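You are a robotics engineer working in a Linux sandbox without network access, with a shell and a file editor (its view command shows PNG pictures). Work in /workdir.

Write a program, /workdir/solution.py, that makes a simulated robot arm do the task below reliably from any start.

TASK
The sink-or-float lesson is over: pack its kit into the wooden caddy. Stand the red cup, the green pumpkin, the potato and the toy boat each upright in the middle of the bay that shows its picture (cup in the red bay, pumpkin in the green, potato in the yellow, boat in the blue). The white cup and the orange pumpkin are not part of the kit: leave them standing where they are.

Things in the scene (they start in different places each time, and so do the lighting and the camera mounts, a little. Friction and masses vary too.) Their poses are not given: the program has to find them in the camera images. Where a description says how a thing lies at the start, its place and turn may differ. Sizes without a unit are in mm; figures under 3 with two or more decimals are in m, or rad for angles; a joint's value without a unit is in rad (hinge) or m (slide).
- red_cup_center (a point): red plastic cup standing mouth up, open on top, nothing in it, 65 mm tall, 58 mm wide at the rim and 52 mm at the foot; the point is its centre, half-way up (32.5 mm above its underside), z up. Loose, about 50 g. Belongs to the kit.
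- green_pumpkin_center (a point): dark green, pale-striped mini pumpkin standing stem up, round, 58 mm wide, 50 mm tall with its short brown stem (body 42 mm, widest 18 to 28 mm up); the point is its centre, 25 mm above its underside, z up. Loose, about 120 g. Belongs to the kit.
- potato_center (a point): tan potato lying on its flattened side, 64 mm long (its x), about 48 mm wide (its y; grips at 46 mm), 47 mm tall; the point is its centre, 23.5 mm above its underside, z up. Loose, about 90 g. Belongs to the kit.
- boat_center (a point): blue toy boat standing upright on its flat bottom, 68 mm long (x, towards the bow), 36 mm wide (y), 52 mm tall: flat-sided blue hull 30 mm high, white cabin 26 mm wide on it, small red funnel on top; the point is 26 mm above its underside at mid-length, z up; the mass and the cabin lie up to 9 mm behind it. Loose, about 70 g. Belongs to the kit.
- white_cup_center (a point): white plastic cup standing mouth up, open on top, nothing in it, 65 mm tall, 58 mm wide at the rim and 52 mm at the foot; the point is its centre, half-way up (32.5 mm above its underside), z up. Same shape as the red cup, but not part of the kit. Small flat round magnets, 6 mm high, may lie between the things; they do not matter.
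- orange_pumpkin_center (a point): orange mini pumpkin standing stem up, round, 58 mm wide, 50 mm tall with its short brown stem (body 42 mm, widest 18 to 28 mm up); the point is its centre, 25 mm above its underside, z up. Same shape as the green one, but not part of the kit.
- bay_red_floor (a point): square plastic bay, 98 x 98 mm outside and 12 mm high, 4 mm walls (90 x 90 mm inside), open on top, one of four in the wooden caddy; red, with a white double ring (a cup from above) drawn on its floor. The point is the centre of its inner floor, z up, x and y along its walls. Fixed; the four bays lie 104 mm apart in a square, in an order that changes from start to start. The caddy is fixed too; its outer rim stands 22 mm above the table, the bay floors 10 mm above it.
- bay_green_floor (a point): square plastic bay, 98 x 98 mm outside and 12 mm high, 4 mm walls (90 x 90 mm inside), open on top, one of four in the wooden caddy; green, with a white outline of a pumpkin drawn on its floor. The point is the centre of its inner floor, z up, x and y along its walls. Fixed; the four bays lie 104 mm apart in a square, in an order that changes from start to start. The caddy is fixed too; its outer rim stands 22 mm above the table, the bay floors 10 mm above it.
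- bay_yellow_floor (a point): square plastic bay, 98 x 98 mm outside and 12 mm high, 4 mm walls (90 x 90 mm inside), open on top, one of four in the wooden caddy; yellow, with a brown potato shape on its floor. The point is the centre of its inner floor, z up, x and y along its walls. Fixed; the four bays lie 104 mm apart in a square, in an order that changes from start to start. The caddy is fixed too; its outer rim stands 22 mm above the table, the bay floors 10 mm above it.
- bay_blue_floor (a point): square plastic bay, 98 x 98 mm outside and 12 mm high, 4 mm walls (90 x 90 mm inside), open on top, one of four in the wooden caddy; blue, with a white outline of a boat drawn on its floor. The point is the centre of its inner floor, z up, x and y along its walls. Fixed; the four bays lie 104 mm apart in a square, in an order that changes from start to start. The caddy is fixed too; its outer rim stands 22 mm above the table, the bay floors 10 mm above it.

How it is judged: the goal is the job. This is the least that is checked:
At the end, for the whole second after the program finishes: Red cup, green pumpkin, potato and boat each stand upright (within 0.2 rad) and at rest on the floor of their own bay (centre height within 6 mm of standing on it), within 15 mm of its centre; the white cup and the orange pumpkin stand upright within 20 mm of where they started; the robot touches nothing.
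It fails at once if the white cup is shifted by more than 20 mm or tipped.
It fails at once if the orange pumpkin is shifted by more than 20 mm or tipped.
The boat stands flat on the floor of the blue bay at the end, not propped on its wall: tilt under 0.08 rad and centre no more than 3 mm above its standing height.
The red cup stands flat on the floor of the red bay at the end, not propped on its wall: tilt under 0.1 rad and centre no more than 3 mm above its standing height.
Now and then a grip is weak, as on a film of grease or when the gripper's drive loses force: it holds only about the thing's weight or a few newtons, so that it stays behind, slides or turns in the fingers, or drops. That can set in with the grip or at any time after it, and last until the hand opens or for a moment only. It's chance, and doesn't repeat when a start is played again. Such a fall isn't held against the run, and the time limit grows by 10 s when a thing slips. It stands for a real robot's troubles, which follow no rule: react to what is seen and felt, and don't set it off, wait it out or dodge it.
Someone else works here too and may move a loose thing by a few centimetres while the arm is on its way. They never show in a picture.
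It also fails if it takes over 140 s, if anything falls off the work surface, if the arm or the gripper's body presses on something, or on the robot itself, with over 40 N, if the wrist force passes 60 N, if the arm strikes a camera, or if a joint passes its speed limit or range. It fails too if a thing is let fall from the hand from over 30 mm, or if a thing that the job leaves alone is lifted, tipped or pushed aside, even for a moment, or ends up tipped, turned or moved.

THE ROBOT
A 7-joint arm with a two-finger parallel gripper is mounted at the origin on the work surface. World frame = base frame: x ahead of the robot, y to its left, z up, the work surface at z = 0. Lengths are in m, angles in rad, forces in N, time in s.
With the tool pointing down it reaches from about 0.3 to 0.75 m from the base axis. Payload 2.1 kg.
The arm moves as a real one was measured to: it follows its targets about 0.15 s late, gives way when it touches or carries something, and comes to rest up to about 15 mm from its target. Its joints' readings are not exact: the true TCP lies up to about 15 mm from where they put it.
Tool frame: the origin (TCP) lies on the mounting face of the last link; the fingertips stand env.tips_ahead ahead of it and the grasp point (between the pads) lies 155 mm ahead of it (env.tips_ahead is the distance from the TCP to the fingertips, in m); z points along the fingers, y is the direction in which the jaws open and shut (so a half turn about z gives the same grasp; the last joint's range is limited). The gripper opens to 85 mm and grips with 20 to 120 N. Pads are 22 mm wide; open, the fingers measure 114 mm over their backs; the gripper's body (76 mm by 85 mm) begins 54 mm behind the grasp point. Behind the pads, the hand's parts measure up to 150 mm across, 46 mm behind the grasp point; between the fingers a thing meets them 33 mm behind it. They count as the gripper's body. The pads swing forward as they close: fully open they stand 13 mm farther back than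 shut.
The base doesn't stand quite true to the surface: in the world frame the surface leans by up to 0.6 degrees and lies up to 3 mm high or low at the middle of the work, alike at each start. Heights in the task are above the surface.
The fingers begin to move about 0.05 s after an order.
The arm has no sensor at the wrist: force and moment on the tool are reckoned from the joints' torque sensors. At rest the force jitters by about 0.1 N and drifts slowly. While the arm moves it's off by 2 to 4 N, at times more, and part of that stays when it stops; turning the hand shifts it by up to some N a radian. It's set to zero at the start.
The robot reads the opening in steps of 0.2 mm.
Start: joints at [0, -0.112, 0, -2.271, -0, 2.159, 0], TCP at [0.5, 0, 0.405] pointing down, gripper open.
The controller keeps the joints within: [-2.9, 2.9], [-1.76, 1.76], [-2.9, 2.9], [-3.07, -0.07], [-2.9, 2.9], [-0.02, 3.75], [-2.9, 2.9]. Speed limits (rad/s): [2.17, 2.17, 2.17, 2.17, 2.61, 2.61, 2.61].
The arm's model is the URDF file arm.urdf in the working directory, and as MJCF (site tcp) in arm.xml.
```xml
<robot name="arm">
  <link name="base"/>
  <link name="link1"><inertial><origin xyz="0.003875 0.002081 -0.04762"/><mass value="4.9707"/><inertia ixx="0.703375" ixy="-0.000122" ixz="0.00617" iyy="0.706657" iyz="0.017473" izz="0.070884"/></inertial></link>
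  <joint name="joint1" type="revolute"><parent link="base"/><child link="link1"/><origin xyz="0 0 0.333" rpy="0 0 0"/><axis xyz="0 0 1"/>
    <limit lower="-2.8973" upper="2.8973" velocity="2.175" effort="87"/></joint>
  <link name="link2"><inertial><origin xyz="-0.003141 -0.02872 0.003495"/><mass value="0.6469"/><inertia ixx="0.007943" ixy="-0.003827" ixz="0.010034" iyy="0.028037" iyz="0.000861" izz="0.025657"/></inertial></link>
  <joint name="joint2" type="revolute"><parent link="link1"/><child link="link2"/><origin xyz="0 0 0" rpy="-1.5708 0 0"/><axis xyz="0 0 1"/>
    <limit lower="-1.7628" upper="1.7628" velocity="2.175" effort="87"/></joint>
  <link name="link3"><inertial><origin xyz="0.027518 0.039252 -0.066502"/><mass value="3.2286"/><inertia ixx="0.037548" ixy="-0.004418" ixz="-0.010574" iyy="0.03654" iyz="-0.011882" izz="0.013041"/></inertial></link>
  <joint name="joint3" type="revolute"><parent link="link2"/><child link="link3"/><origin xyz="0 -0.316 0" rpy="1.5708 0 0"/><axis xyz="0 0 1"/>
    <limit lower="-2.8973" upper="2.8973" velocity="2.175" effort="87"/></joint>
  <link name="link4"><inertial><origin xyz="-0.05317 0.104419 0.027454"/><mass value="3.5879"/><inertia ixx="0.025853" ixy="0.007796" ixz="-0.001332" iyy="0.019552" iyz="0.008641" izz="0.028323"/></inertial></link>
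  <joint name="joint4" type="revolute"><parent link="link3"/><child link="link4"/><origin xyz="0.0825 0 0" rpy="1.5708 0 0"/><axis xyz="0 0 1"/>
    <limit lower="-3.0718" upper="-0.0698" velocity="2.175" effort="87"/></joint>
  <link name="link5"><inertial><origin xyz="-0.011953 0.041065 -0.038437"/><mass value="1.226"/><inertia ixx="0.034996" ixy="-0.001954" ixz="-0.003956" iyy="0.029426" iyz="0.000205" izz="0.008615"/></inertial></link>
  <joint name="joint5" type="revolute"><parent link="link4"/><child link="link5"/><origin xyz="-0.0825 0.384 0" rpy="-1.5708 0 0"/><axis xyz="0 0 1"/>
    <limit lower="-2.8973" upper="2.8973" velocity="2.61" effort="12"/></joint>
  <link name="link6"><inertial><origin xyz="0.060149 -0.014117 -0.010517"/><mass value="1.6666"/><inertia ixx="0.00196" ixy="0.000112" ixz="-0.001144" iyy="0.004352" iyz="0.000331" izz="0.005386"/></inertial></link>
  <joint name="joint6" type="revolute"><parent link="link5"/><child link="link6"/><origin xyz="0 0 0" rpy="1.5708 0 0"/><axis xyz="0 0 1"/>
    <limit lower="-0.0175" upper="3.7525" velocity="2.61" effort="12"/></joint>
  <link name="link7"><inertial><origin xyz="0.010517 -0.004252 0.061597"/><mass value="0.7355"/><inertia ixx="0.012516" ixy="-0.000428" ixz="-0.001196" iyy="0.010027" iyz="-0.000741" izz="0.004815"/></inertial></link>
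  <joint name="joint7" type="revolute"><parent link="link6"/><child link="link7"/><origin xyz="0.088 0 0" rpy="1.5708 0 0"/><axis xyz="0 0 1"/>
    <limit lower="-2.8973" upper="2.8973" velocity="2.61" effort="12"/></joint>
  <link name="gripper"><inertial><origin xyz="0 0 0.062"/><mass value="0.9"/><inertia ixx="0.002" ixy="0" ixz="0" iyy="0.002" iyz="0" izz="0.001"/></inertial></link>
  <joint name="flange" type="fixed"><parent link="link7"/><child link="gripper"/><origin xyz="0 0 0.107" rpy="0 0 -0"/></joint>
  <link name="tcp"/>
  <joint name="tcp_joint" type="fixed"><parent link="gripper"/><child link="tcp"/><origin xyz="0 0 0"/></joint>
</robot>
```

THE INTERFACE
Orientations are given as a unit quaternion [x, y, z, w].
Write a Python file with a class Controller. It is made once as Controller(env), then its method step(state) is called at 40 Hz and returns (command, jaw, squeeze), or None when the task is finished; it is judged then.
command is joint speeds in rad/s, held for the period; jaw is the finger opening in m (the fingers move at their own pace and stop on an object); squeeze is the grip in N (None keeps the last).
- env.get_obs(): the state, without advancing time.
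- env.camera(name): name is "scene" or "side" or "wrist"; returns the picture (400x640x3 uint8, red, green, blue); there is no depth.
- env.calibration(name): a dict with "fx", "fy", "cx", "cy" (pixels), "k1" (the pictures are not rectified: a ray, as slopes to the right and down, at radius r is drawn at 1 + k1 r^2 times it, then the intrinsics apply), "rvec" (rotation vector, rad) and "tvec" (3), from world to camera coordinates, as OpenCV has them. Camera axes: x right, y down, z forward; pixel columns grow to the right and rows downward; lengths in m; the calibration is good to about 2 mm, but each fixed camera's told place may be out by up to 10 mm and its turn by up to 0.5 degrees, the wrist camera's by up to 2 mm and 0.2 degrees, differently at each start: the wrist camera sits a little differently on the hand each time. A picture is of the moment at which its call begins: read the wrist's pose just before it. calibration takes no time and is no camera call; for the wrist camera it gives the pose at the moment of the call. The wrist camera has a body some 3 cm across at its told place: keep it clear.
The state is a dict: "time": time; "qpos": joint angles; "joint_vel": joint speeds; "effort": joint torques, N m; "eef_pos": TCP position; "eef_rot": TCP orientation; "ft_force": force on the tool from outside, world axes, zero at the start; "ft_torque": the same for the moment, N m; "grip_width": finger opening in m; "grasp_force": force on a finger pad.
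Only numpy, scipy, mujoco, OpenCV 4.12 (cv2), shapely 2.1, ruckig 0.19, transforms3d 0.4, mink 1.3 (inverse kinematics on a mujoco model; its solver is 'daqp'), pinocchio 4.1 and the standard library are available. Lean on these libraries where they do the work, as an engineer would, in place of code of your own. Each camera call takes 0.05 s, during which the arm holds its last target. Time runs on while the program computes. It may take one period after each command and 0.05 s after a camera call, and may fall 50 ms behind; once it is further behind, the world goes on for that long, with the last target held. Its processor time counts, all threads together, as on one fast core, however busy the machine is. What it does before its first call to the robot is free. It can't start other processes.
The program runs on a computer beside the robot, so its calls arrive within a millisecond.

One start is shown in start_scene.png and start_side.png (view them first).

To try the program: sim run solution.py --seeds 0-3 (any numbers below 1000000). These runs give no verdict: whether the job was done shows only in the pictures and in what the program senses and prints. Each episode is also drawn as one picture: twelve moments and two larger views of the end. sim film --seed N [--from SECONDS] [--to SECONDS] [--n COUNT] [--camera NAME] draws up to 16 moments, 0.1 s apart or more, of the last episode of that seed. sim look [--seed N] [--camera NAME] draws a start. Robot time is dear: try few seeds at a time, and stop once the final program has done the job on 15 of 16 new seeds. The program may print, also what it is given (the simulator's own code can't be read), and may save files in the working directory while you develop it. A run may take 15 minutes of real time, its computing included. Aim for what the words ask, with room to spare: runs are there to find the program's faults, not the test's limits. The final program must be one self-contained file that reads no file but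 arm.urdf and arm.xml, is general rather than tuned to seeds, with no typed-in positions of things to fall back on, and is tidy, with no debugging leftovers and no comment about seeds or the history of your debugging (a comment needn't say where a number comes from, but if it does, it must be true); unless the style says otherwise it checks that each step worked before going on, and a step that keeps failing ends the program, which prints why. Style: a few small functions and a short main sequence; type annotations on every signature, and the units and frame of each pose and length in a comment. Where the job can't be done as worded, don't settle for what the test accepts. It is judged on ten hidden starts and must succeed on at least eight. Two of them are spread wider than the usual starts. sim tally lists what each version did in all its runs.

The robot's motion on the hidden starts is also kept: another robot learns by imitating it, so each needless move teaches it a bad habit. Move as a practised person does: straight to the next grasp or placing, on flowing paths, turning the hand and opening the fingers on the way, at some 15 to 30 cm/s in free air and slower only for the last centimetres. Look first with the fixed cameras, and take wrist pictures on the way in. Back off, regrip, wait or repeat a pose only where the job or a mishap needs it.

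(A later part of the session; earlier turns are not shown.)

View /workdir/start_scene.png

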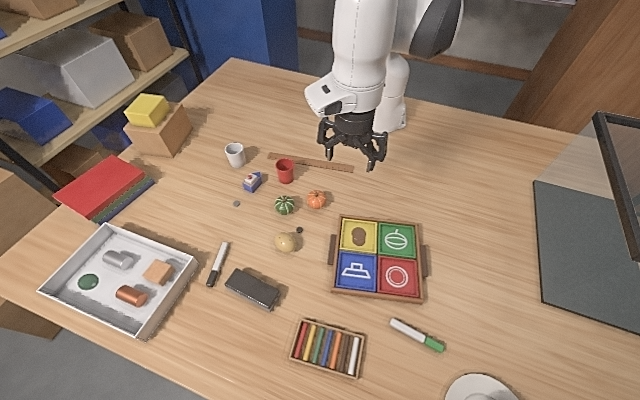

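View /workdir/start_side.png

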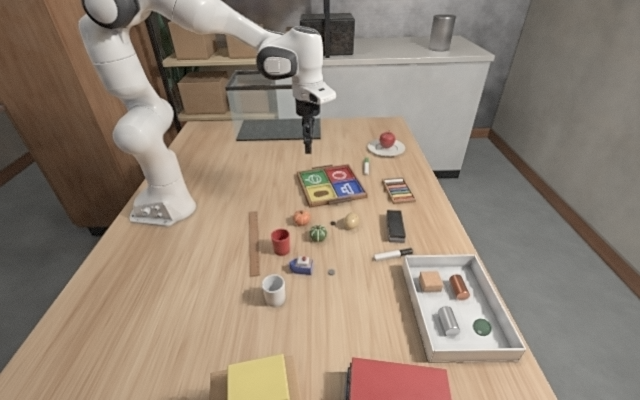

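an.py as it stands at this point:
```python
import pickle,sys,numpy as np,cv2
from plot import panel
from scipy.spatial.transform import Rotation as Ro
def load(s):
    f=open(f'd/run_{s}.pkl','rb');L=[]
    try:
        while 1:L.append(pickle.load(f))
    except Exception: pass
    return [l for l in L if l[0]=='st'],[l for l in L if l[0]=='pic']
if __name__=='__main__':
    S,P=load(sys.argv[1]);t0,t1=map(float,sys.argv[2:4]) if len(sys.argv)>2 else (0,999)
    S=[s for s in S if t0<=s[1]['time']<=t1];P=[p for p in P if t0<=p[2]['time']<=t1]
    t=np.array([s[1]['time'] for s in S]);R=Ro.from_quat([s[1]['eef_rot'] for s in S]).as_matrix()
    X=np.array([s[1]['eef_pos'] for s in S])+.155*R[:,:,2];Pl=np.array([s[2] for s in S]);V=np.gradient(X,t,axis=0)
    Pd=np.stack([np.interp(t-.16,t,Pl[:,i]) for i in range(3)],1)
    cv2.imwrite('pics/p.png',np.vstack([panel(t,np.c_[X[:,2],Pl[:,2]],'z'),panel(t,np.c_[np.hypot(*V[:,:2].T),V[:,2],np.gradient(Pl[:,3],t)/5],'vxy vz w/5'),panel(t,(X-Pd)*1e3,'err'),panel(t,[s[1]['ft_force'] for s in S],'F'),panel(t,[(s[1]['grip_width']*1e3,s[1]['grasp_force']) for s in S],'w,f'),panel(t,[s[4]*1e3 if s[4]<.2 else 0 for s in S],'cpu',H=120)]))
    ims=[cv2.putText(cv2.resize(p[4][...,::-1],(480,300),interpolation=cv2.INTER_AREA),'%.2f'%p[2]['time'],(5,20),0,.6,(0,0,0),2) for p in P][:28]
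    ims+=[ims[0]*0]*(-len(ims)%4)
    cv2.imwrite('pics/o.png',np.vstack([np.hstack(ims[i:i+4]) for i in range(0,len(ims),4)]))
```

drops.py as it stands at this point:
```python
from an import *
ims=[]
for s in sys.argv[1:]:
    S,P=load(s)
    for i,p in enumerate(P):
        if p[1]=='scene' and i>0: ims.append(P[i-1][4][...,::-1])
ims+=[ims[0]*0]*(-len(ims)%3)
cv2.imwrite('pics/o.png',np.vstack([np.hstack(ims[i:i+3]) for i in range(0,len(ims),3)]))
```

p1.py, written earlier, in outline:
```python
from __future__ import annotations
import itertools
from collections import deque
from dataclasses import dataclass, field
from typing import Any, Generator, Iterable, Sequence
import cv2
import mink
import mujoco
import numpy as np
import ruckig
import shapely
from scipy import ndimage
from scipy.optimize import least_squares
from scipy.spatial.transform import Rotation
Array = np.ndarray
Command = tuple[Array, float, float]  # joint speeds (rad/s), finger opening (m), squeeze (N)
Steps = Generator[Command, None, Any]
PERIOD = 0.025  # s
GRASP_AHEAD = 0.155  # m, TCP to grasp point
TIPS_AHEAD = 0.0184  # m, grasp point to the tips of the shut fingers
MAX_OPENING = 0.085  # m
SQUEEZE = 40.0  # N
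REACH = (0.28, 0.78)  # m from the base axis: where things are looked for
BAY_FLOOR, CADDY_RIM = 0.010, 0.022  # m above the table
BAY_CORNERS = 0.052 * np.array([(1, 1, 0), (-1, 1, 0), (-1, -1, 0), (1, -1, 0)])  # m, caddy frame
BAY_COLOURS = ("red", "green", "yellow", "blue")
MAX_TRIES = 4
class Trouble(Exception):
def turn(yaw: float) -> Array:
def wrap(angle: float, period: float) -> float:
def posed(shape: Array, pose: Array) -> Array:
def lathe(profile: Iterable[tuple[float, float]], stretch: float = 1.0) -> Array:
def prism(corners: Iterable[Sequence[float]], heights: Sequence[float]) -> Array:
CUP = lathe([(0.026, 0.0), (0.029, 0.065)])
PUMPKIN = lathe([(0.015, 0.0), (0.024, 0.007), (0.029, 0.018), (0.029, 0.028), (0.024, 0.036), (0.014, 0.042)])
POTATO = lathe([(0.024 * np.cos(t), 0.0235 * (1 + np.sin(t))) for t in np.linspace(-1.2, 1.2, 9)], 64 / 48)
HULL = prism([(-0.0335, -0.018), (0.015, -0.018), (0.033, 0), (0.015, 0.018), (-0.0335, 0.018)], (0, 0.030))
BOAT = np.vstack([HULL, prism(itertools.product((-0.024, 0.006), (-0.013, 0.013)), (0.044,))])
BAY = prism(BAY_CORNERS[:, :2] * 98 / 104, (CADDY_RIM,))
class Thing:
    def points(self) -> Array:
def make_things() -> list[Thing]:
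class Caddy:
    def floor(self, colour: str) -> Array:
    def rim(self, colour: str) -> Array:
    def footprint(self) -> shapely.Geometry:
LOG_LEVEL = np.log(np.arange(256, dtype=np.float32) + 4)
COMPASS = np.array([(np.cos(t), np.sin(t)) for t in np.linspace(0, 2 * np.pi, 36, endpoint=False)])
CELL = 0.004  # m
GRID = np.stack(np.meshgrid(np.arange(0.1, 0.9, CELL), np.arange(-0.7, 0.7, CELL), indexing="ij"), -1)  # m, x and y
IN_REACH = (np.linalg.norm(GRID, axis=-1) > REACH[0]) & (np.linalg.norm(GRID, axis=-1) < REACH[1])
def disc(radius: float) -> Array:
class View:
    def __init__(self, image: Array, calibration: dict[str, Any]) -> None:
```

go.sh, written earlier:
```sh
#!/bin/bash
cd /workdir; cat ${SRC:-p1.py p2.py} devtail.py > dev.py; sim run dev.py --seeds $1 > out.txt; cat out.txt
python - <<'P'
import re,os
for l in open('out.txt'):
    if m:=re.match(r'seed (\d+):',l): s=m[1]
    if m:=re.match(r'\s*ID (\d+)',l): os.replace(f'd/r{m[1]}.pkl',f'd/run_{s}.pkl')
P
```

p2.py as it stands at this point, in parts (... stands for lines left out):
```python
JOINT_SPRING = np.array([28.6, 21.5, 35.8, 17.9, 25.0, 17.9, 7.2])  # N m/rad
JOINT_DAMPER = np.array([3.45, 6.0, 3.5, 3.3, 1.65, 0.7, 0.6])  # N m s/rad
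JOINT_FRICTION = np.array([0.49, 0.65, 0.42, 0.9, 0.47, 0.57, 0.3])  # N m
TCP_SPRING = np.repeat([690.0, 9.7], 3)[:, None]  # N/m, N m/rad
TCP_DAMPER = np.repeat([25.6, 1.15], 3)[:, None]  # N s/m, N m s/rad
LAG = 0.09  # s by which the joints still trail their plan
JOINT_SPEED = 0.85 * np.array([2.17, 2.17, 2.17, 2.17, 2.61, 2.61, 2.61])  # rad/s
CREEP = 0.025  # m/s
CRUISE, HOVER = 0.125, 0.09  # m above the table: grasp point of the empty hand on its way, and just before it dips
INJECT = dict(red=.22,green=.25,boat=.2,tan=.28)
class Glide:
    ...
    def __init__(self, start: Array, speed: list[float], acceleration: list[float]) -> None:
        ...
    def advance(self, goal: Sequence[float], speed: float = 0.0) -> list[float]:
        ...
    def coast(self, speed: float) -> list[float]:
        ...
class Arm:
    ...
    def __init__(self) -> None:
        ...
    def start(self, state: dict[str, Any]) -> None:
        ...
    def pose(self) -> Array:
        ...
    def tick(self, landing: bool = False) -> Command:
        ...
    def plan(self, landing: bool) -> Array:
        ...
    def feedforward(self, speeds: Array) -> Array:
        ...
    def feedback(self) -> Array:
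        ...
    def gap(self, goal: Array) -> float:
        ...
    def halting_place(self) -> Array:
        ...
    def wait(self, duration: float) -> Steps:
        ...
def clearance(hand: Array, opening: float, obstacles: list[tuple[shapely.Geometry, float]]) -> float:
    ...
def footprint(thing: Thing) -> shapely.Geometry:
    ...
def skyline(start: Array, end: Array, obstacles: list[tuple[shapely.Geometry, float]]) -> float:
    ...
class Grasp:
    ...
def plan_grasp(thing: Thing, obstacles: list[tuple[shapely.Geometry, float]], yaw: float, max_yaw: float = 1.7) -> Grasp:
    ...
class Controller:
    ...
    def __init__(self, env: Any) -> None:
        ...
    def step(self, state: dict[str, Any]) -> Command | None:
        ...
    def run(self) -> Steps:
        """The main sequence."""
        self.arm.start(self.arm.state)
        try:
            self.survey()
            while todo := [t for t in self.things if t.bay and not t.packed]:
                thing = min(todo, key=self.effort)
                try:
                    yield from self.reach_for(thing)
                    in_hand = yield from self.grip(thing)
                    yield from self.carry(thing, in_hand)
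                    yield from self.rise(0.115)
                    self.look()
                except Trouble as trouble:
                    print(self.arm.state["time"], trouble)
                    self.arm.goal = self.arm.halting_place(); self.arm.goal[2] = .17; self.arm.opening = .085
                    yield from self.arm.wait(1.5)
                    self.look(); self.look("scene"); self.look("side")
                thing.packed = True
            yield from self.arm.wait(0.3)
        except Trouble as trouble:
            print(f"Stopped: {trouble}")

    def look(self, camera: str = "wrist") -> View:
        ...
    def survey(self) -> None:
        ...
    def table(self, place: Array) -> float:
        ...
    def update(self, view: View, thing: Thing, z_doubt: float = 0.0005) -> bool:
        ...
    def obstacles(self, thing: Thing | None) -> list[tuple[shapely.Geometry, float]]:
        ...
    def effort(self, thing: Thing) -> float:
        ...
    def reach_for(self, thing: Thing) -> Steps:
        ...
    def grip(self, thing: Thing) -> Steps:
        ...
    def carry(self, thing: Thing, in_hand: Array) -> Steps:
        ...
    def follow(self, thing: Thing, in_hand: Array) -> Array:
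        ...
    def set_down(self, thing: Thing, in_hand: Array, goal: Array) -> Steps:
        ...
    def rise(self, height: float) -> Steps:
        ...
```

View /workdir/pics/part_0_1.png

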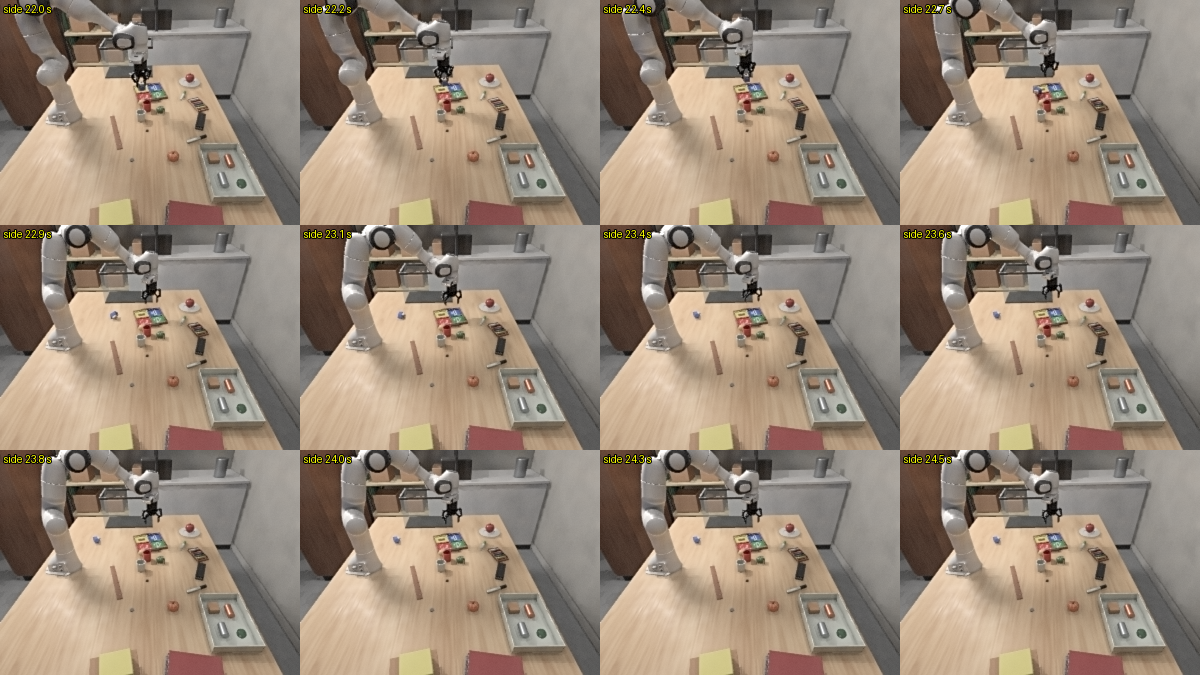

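```bash
cd /workdir; sed -i 's/^INJECT = .*/INJECT = {}/' p2.py; sed -i 's/^                thing.packed = True/                thing.packed = True; thing.pose[2] = min(thing.pose[2], .012)/' p2.py; timeout 1200 ./go.sh 10-17 | grep -v -e drawn -e ' True ' -e grip -e printed -e ID; python an.py 12
```

View /workdir/pics/p.png

```text
seed 10: ran (27.98 s, 0.18 s of it while the program computed)
  peaks (forces smoothed over 0.04 s; joint_speed as a share of its limit): {'wrist_N': 10.23, 'joint_speed': 0.33}
    4.33 down [-0.6  0.4 -0.5  0.2] 2.5 0.056744
    9.71 down [-1.  -0.1  1.6 -2.7] 18.1 0.056052000000000005
    16.68 down [-0.4  0.3  0.7 -5. ] 27.0 0.035119
    25.61 down [-0.1 -0.6 -1.3 -1.2] 3.2 0.045326
seed 11: ran (26.91 s, 0.18 s of it while the program computed)
  peaks (forces smoothed over 0.04 s; joint_speed as a share of its limit): {'wrist_N': 7.6, 'joint_speed': 0.65}
    5.13 down [-0.4 -0.6 -3.8  0.4] 6.4 0.056398000000000004
    11.08 down [-0.5  0.3 -0.6 -2.9] 11.0 0.056398000000000004
    16.53 down [-0.8 -0.2 -4.1 -2.5] 13.8 0.045499
    24.53 down [-0.  -0.3 -0.   0.5] 4.6 0.035119
seed 12: ran (29.7 s, 0.2 s of it while the program computed)
  peaks (forces smoothed over 0.04 s; joint_speed as a share of its limit): {'wrist_N': 10.12, 'joint_speed': 0.42}
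    4.72 down [-0.4  1.  -0.1  0.7] 10.2 0.056225000000000004
    12.15 down [-0.3  0.  -3.4 -2.9] 7.1 0.056744
    19.68 down [-0.6  0.5 -3.3 -2. ] 4.0 0.045326
    26.18 caddy False [0. 0. 0. 0.] [ 570.2  205.1    2.1 -129.6]
    27.30 down [-0.5  0.4  3.1 -2.4] 4.0 0.035119
seed 13: ran (28.3 s, 0.2 s of it while the program computed)
  peaks (forces smoothed over 0.04 s; joint_speed as a share of its limit): {'wrist_N': 8.71, 'joint_speed': 0.55}; upsets: ['red_cup was moved 32 mm at 0.7 s']
    4.88 down [-0.4 -0.6 -4.  -1.1] 14.1 0.056052000000000005
    11.55 down [-0.4 -0.1 -6.6 -2.7] 10.9 0.056225000000000004
    17.02 caddy False [0. 0. 0. 0.] [583.3 164.7   2.7 -91.1]
    18.27 down [-0.8  0.4 -2.9  1. ] 16.9 0.034946
    25.90 down [-0.2 -0.2 -3.2 -2.7] 15.9 0.045326
seed 14: ran (31.07 s, 0.17 s of it while the program computed)
  peaks (forces smoothed over 0.04 s; joint_speed as a share of its limit): {'wrist_N': 7.86, 'joint_speed': 0.33}
    4.44 down [-0.3  0.8  1.1  0.7] 5.1 0.05536
    13.29 down [ 0.1 -0.1 -6.9 -0.2] 0.0 0.056398000000000004
    20.92 down [-0.6 -0.4 -4.1  0.9] 18.1 0.045326
    28.64 down [ 0.3  0.1 -5.2 -3.4] 5.0 0.035292000000000004
seed 15: ran (28.84 s, 0.17 s of it while the program computed)
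  peaks (forces smoothed over 0.04 s; joint_speed as a share of its limit): {'wrist_N': 10.46, 'joint_speed': 0.4}
    5.14 down [-0.3 -0.9 -3.9 -0.5] 15.9 0.05709
    11.12 down [-0.1  0.4 -8.2 -2.6] 0.1 0.056398000000000004
    16.44 caddy False [0. 0. 0. 0.] [ 494.1  161.4    4.3 -193.4]
    17.87 down [-0.3  0.7 -6.1 -1.5] 12.8 0.045499
    26.47 down [ 0.6 -1.  -1.  -5.5] 23.3 0.034946
seed 16: ran (26.16 s, 0.18 s of it while the program computed)
  peaks (forces smoothed over 0.04 s; joint_speed as a share of its limit): {'wrist_N': 8.49, 'joint_speed': 0.49}; upsets: ['red_cup was moved 20 mm at 0.8 s']
    4.73 down [-0.6  0.1  0.4 -0.8] 16.0 0.045326
    11.51 down [-0.3  0.2 -4.6 -1.4] 14.2 0.056398000000000004
    16.81 down [-0.4  0.2  2.8 -0.2] 14.1 0.035119
    23.73 down [-0.2 -0.1 -6.4  0. ] 12.1 0.056571
seed 17: ran (24.63 s, 0.16 s of it while the program computed)
  peaks (forces smoothed over 0.04 s; joint_speed as a share of its limit): {'wrist_N': 8.55, 'joint_speed': 0.55}
    4.86 down [-0.4 -0.2  1.7  1.6] 12.8 0.045326
    11.01 down [-0.9  0.4 -0.1 -0.8] 29.4 0.035119
    15.6333 the green pumpkin slipped out of the fingers
    22.33 down [ 0.2  0.2  3.7 -3.4] 14.2 0.056744
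8 run
```

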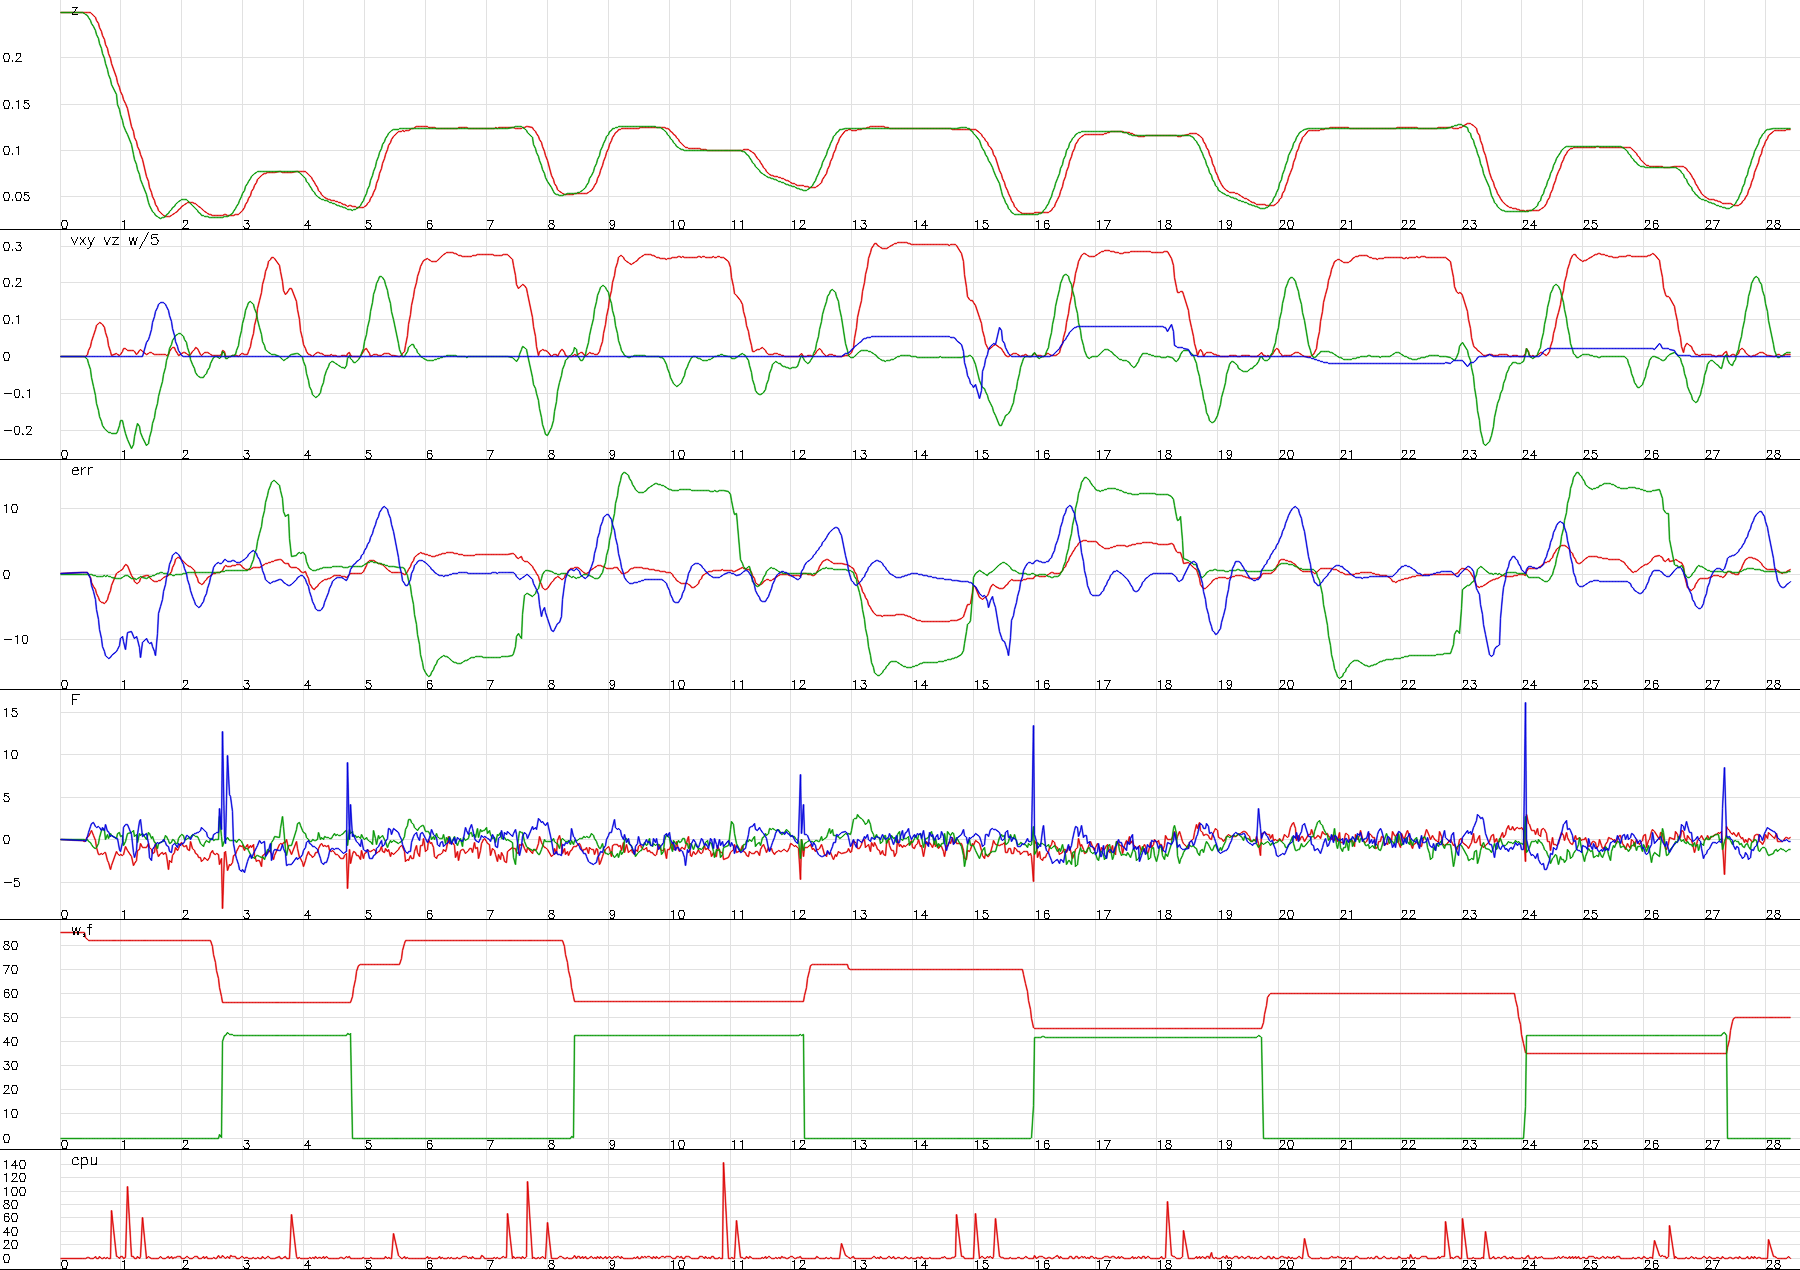

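```bash
cd /workdir; python - <<'E'
from an import *
import re
rows=[]
for s in range(10,18):
    S,P=load(s);ts=np.array([x[1]['time'] for x in S]);F=np.array([x[1]['grasp_force'] for x in S]);W=np.array([x[1]['grip_width'] for x in S]);O=np.array([x[3] for x in S])
    weak=(O==0)&(F<25)&(np.maximum.accumulate(F)>0)&(np.r_[np.zeros(14),O[:-14]]==0)
    if weak.any(): print(s,'weak',ts[weak][[0,-1]],F[weak][:14].round(1))
    r=[]
    for p in P:
        if p[1]=='wrist' and p[6] and p[2]['time']>1 and p[2]['grasp_force']<1 and any(np.linalg.norm(q[:2]-p[2]['eef_pos'][:2])<.02 and not k and q[2]>0 and np.linalg.norm(q[:2]-p[6]['pose'][:2])<.09 for n,q,k in p[5]): r.append(p[4][60:360,170:470,::-1])
    rows+=r
rows=rows[:30];rows+=[rows[0]*0]*(-len(rows)%6)
cv2.imwrite('pics/z.png',np.vstack([np.hstack(rows[i:i+6]) for i in range(0,len(rows),6)]))
for s,t in((2,.8),(3,.7),(8,1.3),(9,5.9),(13,.7),(16,.8)):
    S,P=load(s);x=min(S,key=lambda x:abs(x[1]['time']-t));c=P[3][5][0][1];print(s,(x[1]['eef_pos']-[0,0,.155]-c[:3]).round(3))
R=[];
for l in open('out.txt'):
    if m:=re.search(r'(cup|pumpkin|potato|boat) True.*\] \[(.*)\]',l): n=m[1];tz=float(m[2].split()[2])
    if m:=re.search(r'caddy.*\] \[(.*)\]',l): cz=float(m[1].split()[2])
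    if m:=re.search(r'down \[(.*)\]',l): R.append((n,tz,cz,float(m[1].split()[2])))
for n in('cup','pumpkin','potato','boat'): print(n,[r[1:] for r in R if r[0]==n])
A=np.array([r[1:] for r in R]);print(np.linalg.lstsq(np.c_[A[:,:2],A[:,0]*0+1],A[:,2])[:2],A[:,2].std())
E
python drops.py 17
```

View /workdir/pics/z.png

View /workdir/pics/o.png

```text
10 weak [3.0333 4.3083] [20.2 21.8 21.8 21.9 21.9 21.9 21.9 21.9 21.9 21.9 21.7 21.5 21.4 21.4]
14 weak [ 2.3917 28.6167] [24.6 20.9 19.7 19.2 19.  19.  18.9 18.9 18.9 18.9 18.9 18.9 18.9 18.9]
17 weak [15.3833 15.6083] [23.3 16.9 13.7 11.5  5.   3.5  3.7  4.3  5.9  0. ]
2 [0.018 0.035 0.199]
3 [-0.01   0.231  0.224]
8 [-0.117  0.147  0.113]
9 [0.041 0.163 0.12 ]
13 [0.022 0.091 0.223]
16 [-0.01   0.196  0.197]
cup [(-0.9, -2.7, 1.6), (-0.8, -0.9, -0.6), (2.0, 4.0, -3.4), (1.0, 5.0, -4.0), (0.1, -2.4, 1.1), (-1.3, 1.8, -3.9), (-0.1, 4.2, -4.6), (4.3, -0.8, 3.7)]
pumpkin [(-3.3, -2.2, -0.5), (-3.6, -0.1, -3.8), (-1.7, -1.4, -0.1), (-3.6, 2.7, -6.6), (-8.7, 1.9, -6.9), (-9.4, 4.3, -8.2), (-6.3, -1.1, -6.4)]
potato [(0.8, -0.6, -1.3), (-2.0, 0.7, -4.1), (-0.1, 2.1, -3.3), (1.0, 1.7, -3.2), (-2.8, 0.4, -4.1), (-4.3, 0.9, -6.1), (0.9, -0.3, 0.4), (1.8, -0.6, 1.7)]
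boat [(2.1, -0.2, 0.7), (3.1, 1.1, -0.0), (4.5, -0.5, 3.1), (2.8, 4.2, -2.9), (0.6, 1.0, -5.2), (3.6, 2.0, -1.0), (2.7, -0.6, 2.8), (2.1, 1.9, -0.1)]
(array([ 0.64990165, -0.85458099, -1.0753132 ]), array([47.51528917])) 3.1612047388020206
```

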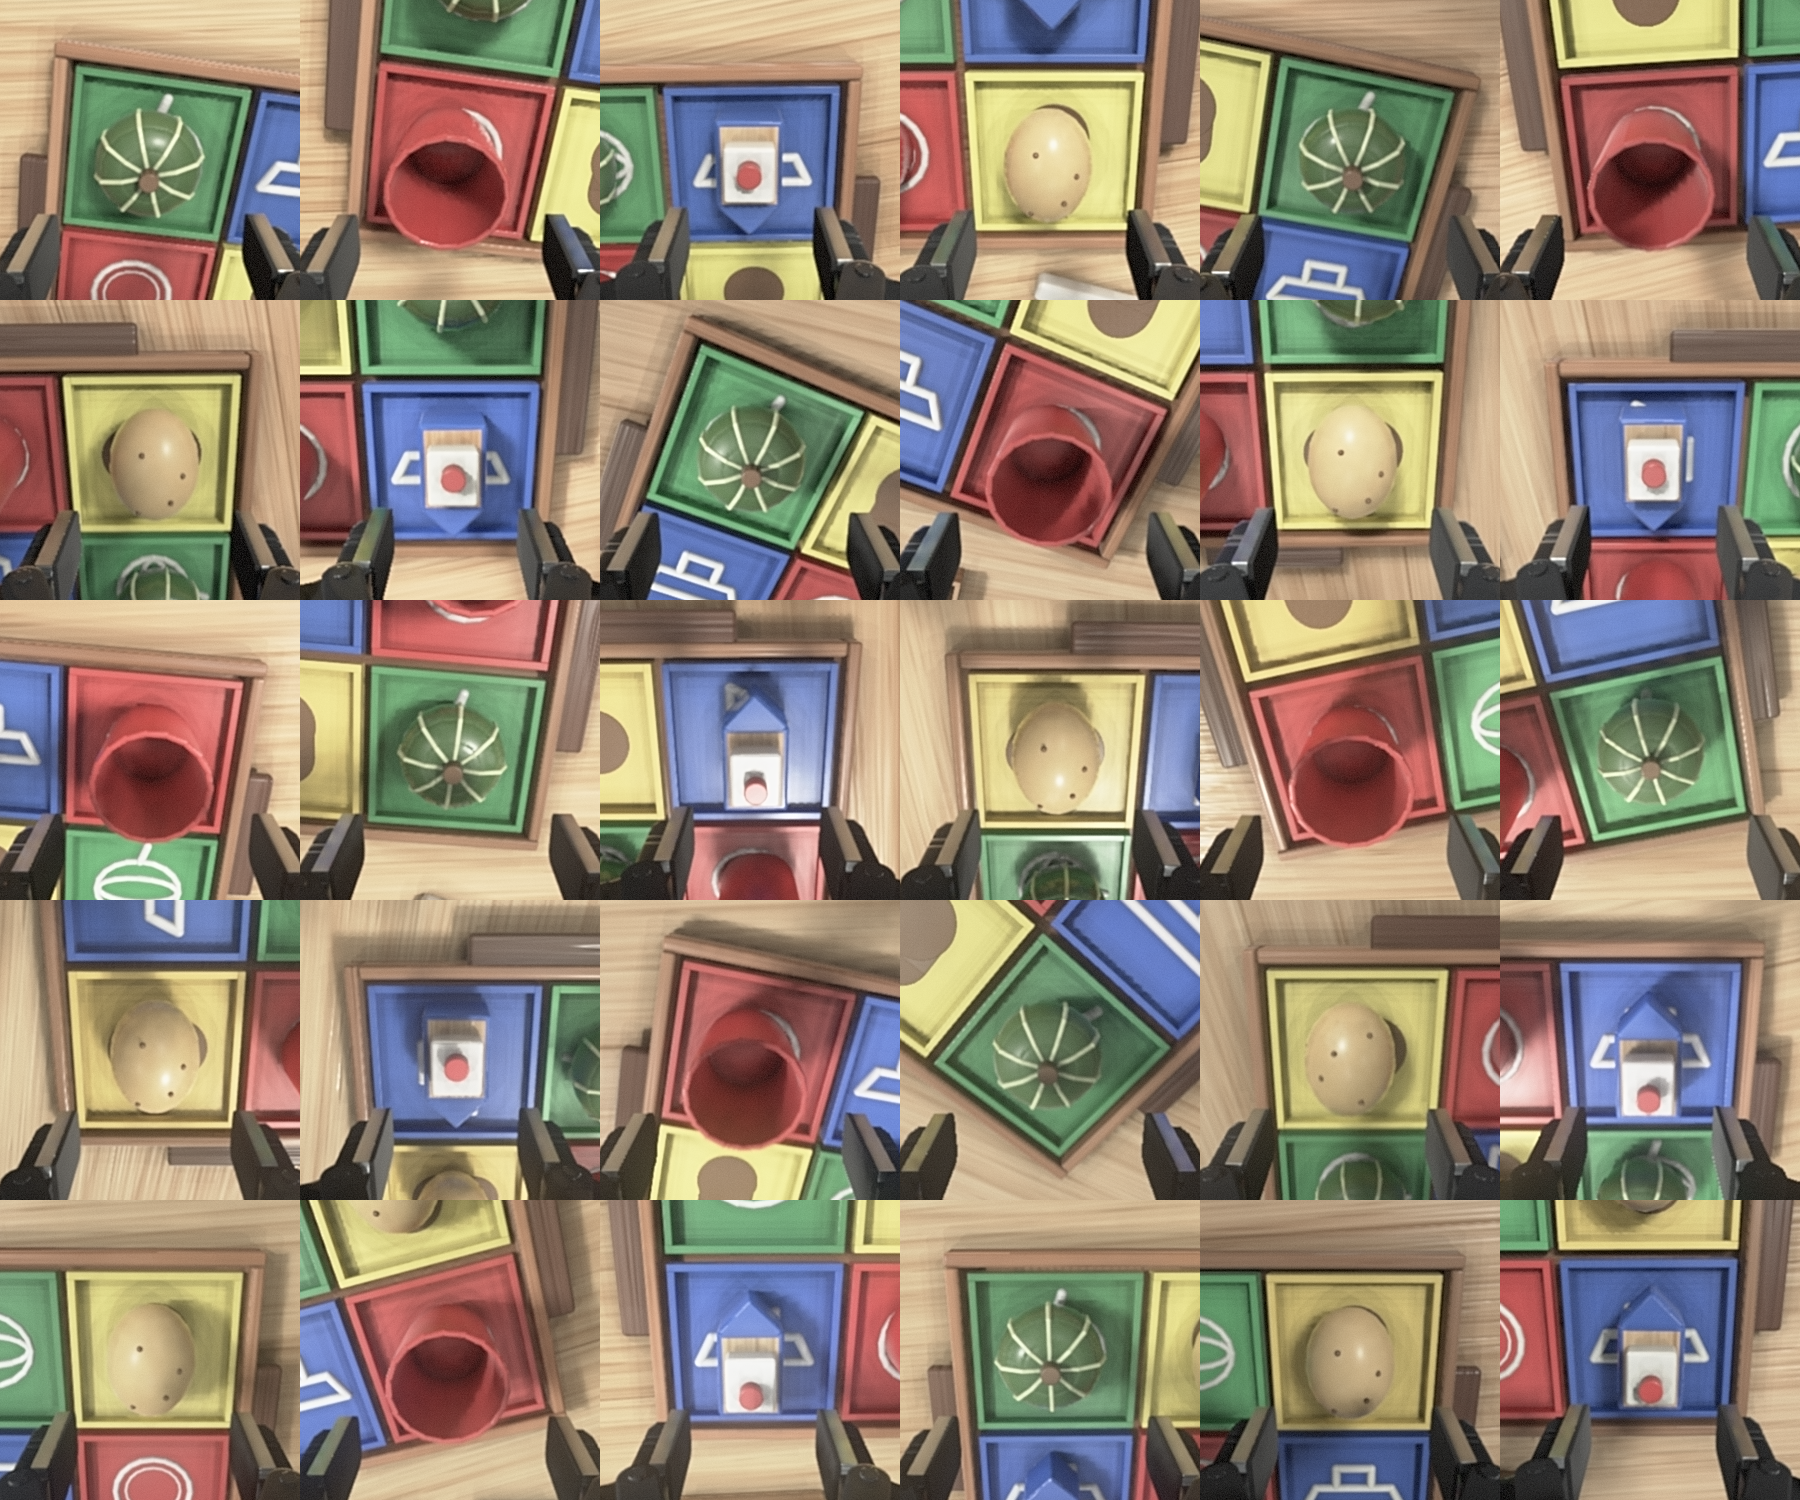

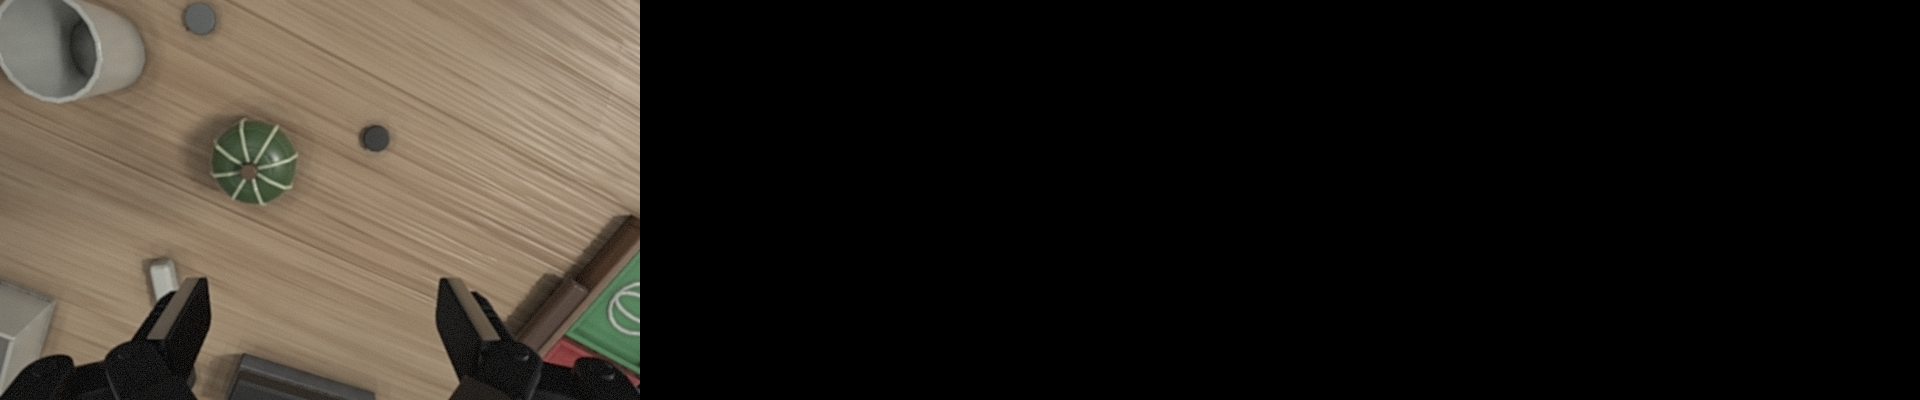

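```bash
cd /workdir; python an.py 14; cat > t6.py <<'E'
from p1 import *
from an import load
np.set_printoptions(precision=1,suppress=True,linewidth=200)
out=np.full((600,1500,3),255,'u1');PT={}
for s in range(10,18):
    S,P=load(s)
    for p in P:
        if p[1]!='wrist' or p[2]['time']<.5 or p[2]['grasp_force']>1:continue
        T=make_things()
        for t in T:t.pose=[q for n,q,_ in p[5] if n==t.name][0].copy()
        for k,t in enumerate((T[1],T[4],T[5])):
            if np.linalg.norm(p[2]['eef_pos'][:2]-t.pose[:2])<.03 and np.linalg.norm(t.pose[:2]-p[6]['pose'][:2])>.12:
                v=View(p[4],p[3]);v.hand=hand_parts(p[2]);t.pose[2]=0
                if not refine_thing(v,t,[],1e-4):continue
                f=cv2.blur(v.rg-.3*v.light,(3,3));n=int(.018*v.scale(t.pose[:3]+[0,0,.05]));th=cv2.morphologyEx(f,cv2.MORPH_TOPHAT,np.ones((n,n),'u1'))
                m=(th>.13)&(cv2.erode(v.silhouettes([t.points()],0),disc(5))>0)
                _,lab,st,c=cv2.connectedComponentsWithStats(m.view('u1'))
                for i,(px,r) in enumerate(zip(c[1:],v.rays(c[1:]))):
                    L=(v.eye+r*np.linspace(.08,.3,2000)[:,None]-t.pose[:3])@turn(t.pose[3])
                    ins=L[:,2]<[.049,.051][k] if k<2 else np.linalg.norm((L-[0,0,.0235])/[.032,.024,.0235],axis=1)<1
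                    if ins.any():q=L[ins.argmax()]*1e3;cv2.circle(out,(int(250+500*k+q[0]*7),int(300-q[1]*7)),2+int(np.sqrt(st[i+1,4])/2),(0,0,200));PT.setdefault(k,[]).append(np.r_[q,th[lab==i+1].max(),st[i+1,4]])
cv2.imwrite('pics/z.png',out)
for k in(0,1):A=np.array(PT[k]);print(k,np.median(A[A[:,4]>100],0)*[1,1,1,100,1])
A=np.array(PT[2]);used=np.zeros(len(A),bool)
for a in A:
    n=(np.linalg.norm(A[:,:3]-a[:3],axis=1)<4)&~used
    if n.sum()>2:print(n.sum(),A[n].mean(0)*[1,1,1,100,1],A[n].std(0));used|=n
E
python t6.py
```

View /workdir/pics/z.png

View /workdir/pics/p.png

```text
0 [ -1.9   0.7  49.   43.8 688. ]
1 [-11.2   0.2  51.   40.2 733. ]
15 [-13.5  -7.7  43.3  22.7  17.1] [ 1.3  1.1  0.6  0.1 10.1]
7 [-2.9 14.4 42.1 22.4 17.1] [1.3 0.4 0.2 0.  6.1]
10 [13.2  7.8 43.4 24.5 19.7] [1.2 1.1 0.4 0.  6.1]
3 [15.2  4.1 43.7 28.2 21.3] [0.9 0.5 0.3 0.1 7.3]
7 [  1.8 -15.4  41.4  19.5  13.6] [0.9 1.  0.8 0.  8.2]
3 [-19.6   9.6  39.3  16.3   4.7] [1.  1.3 0.9 0.  3.3]
```

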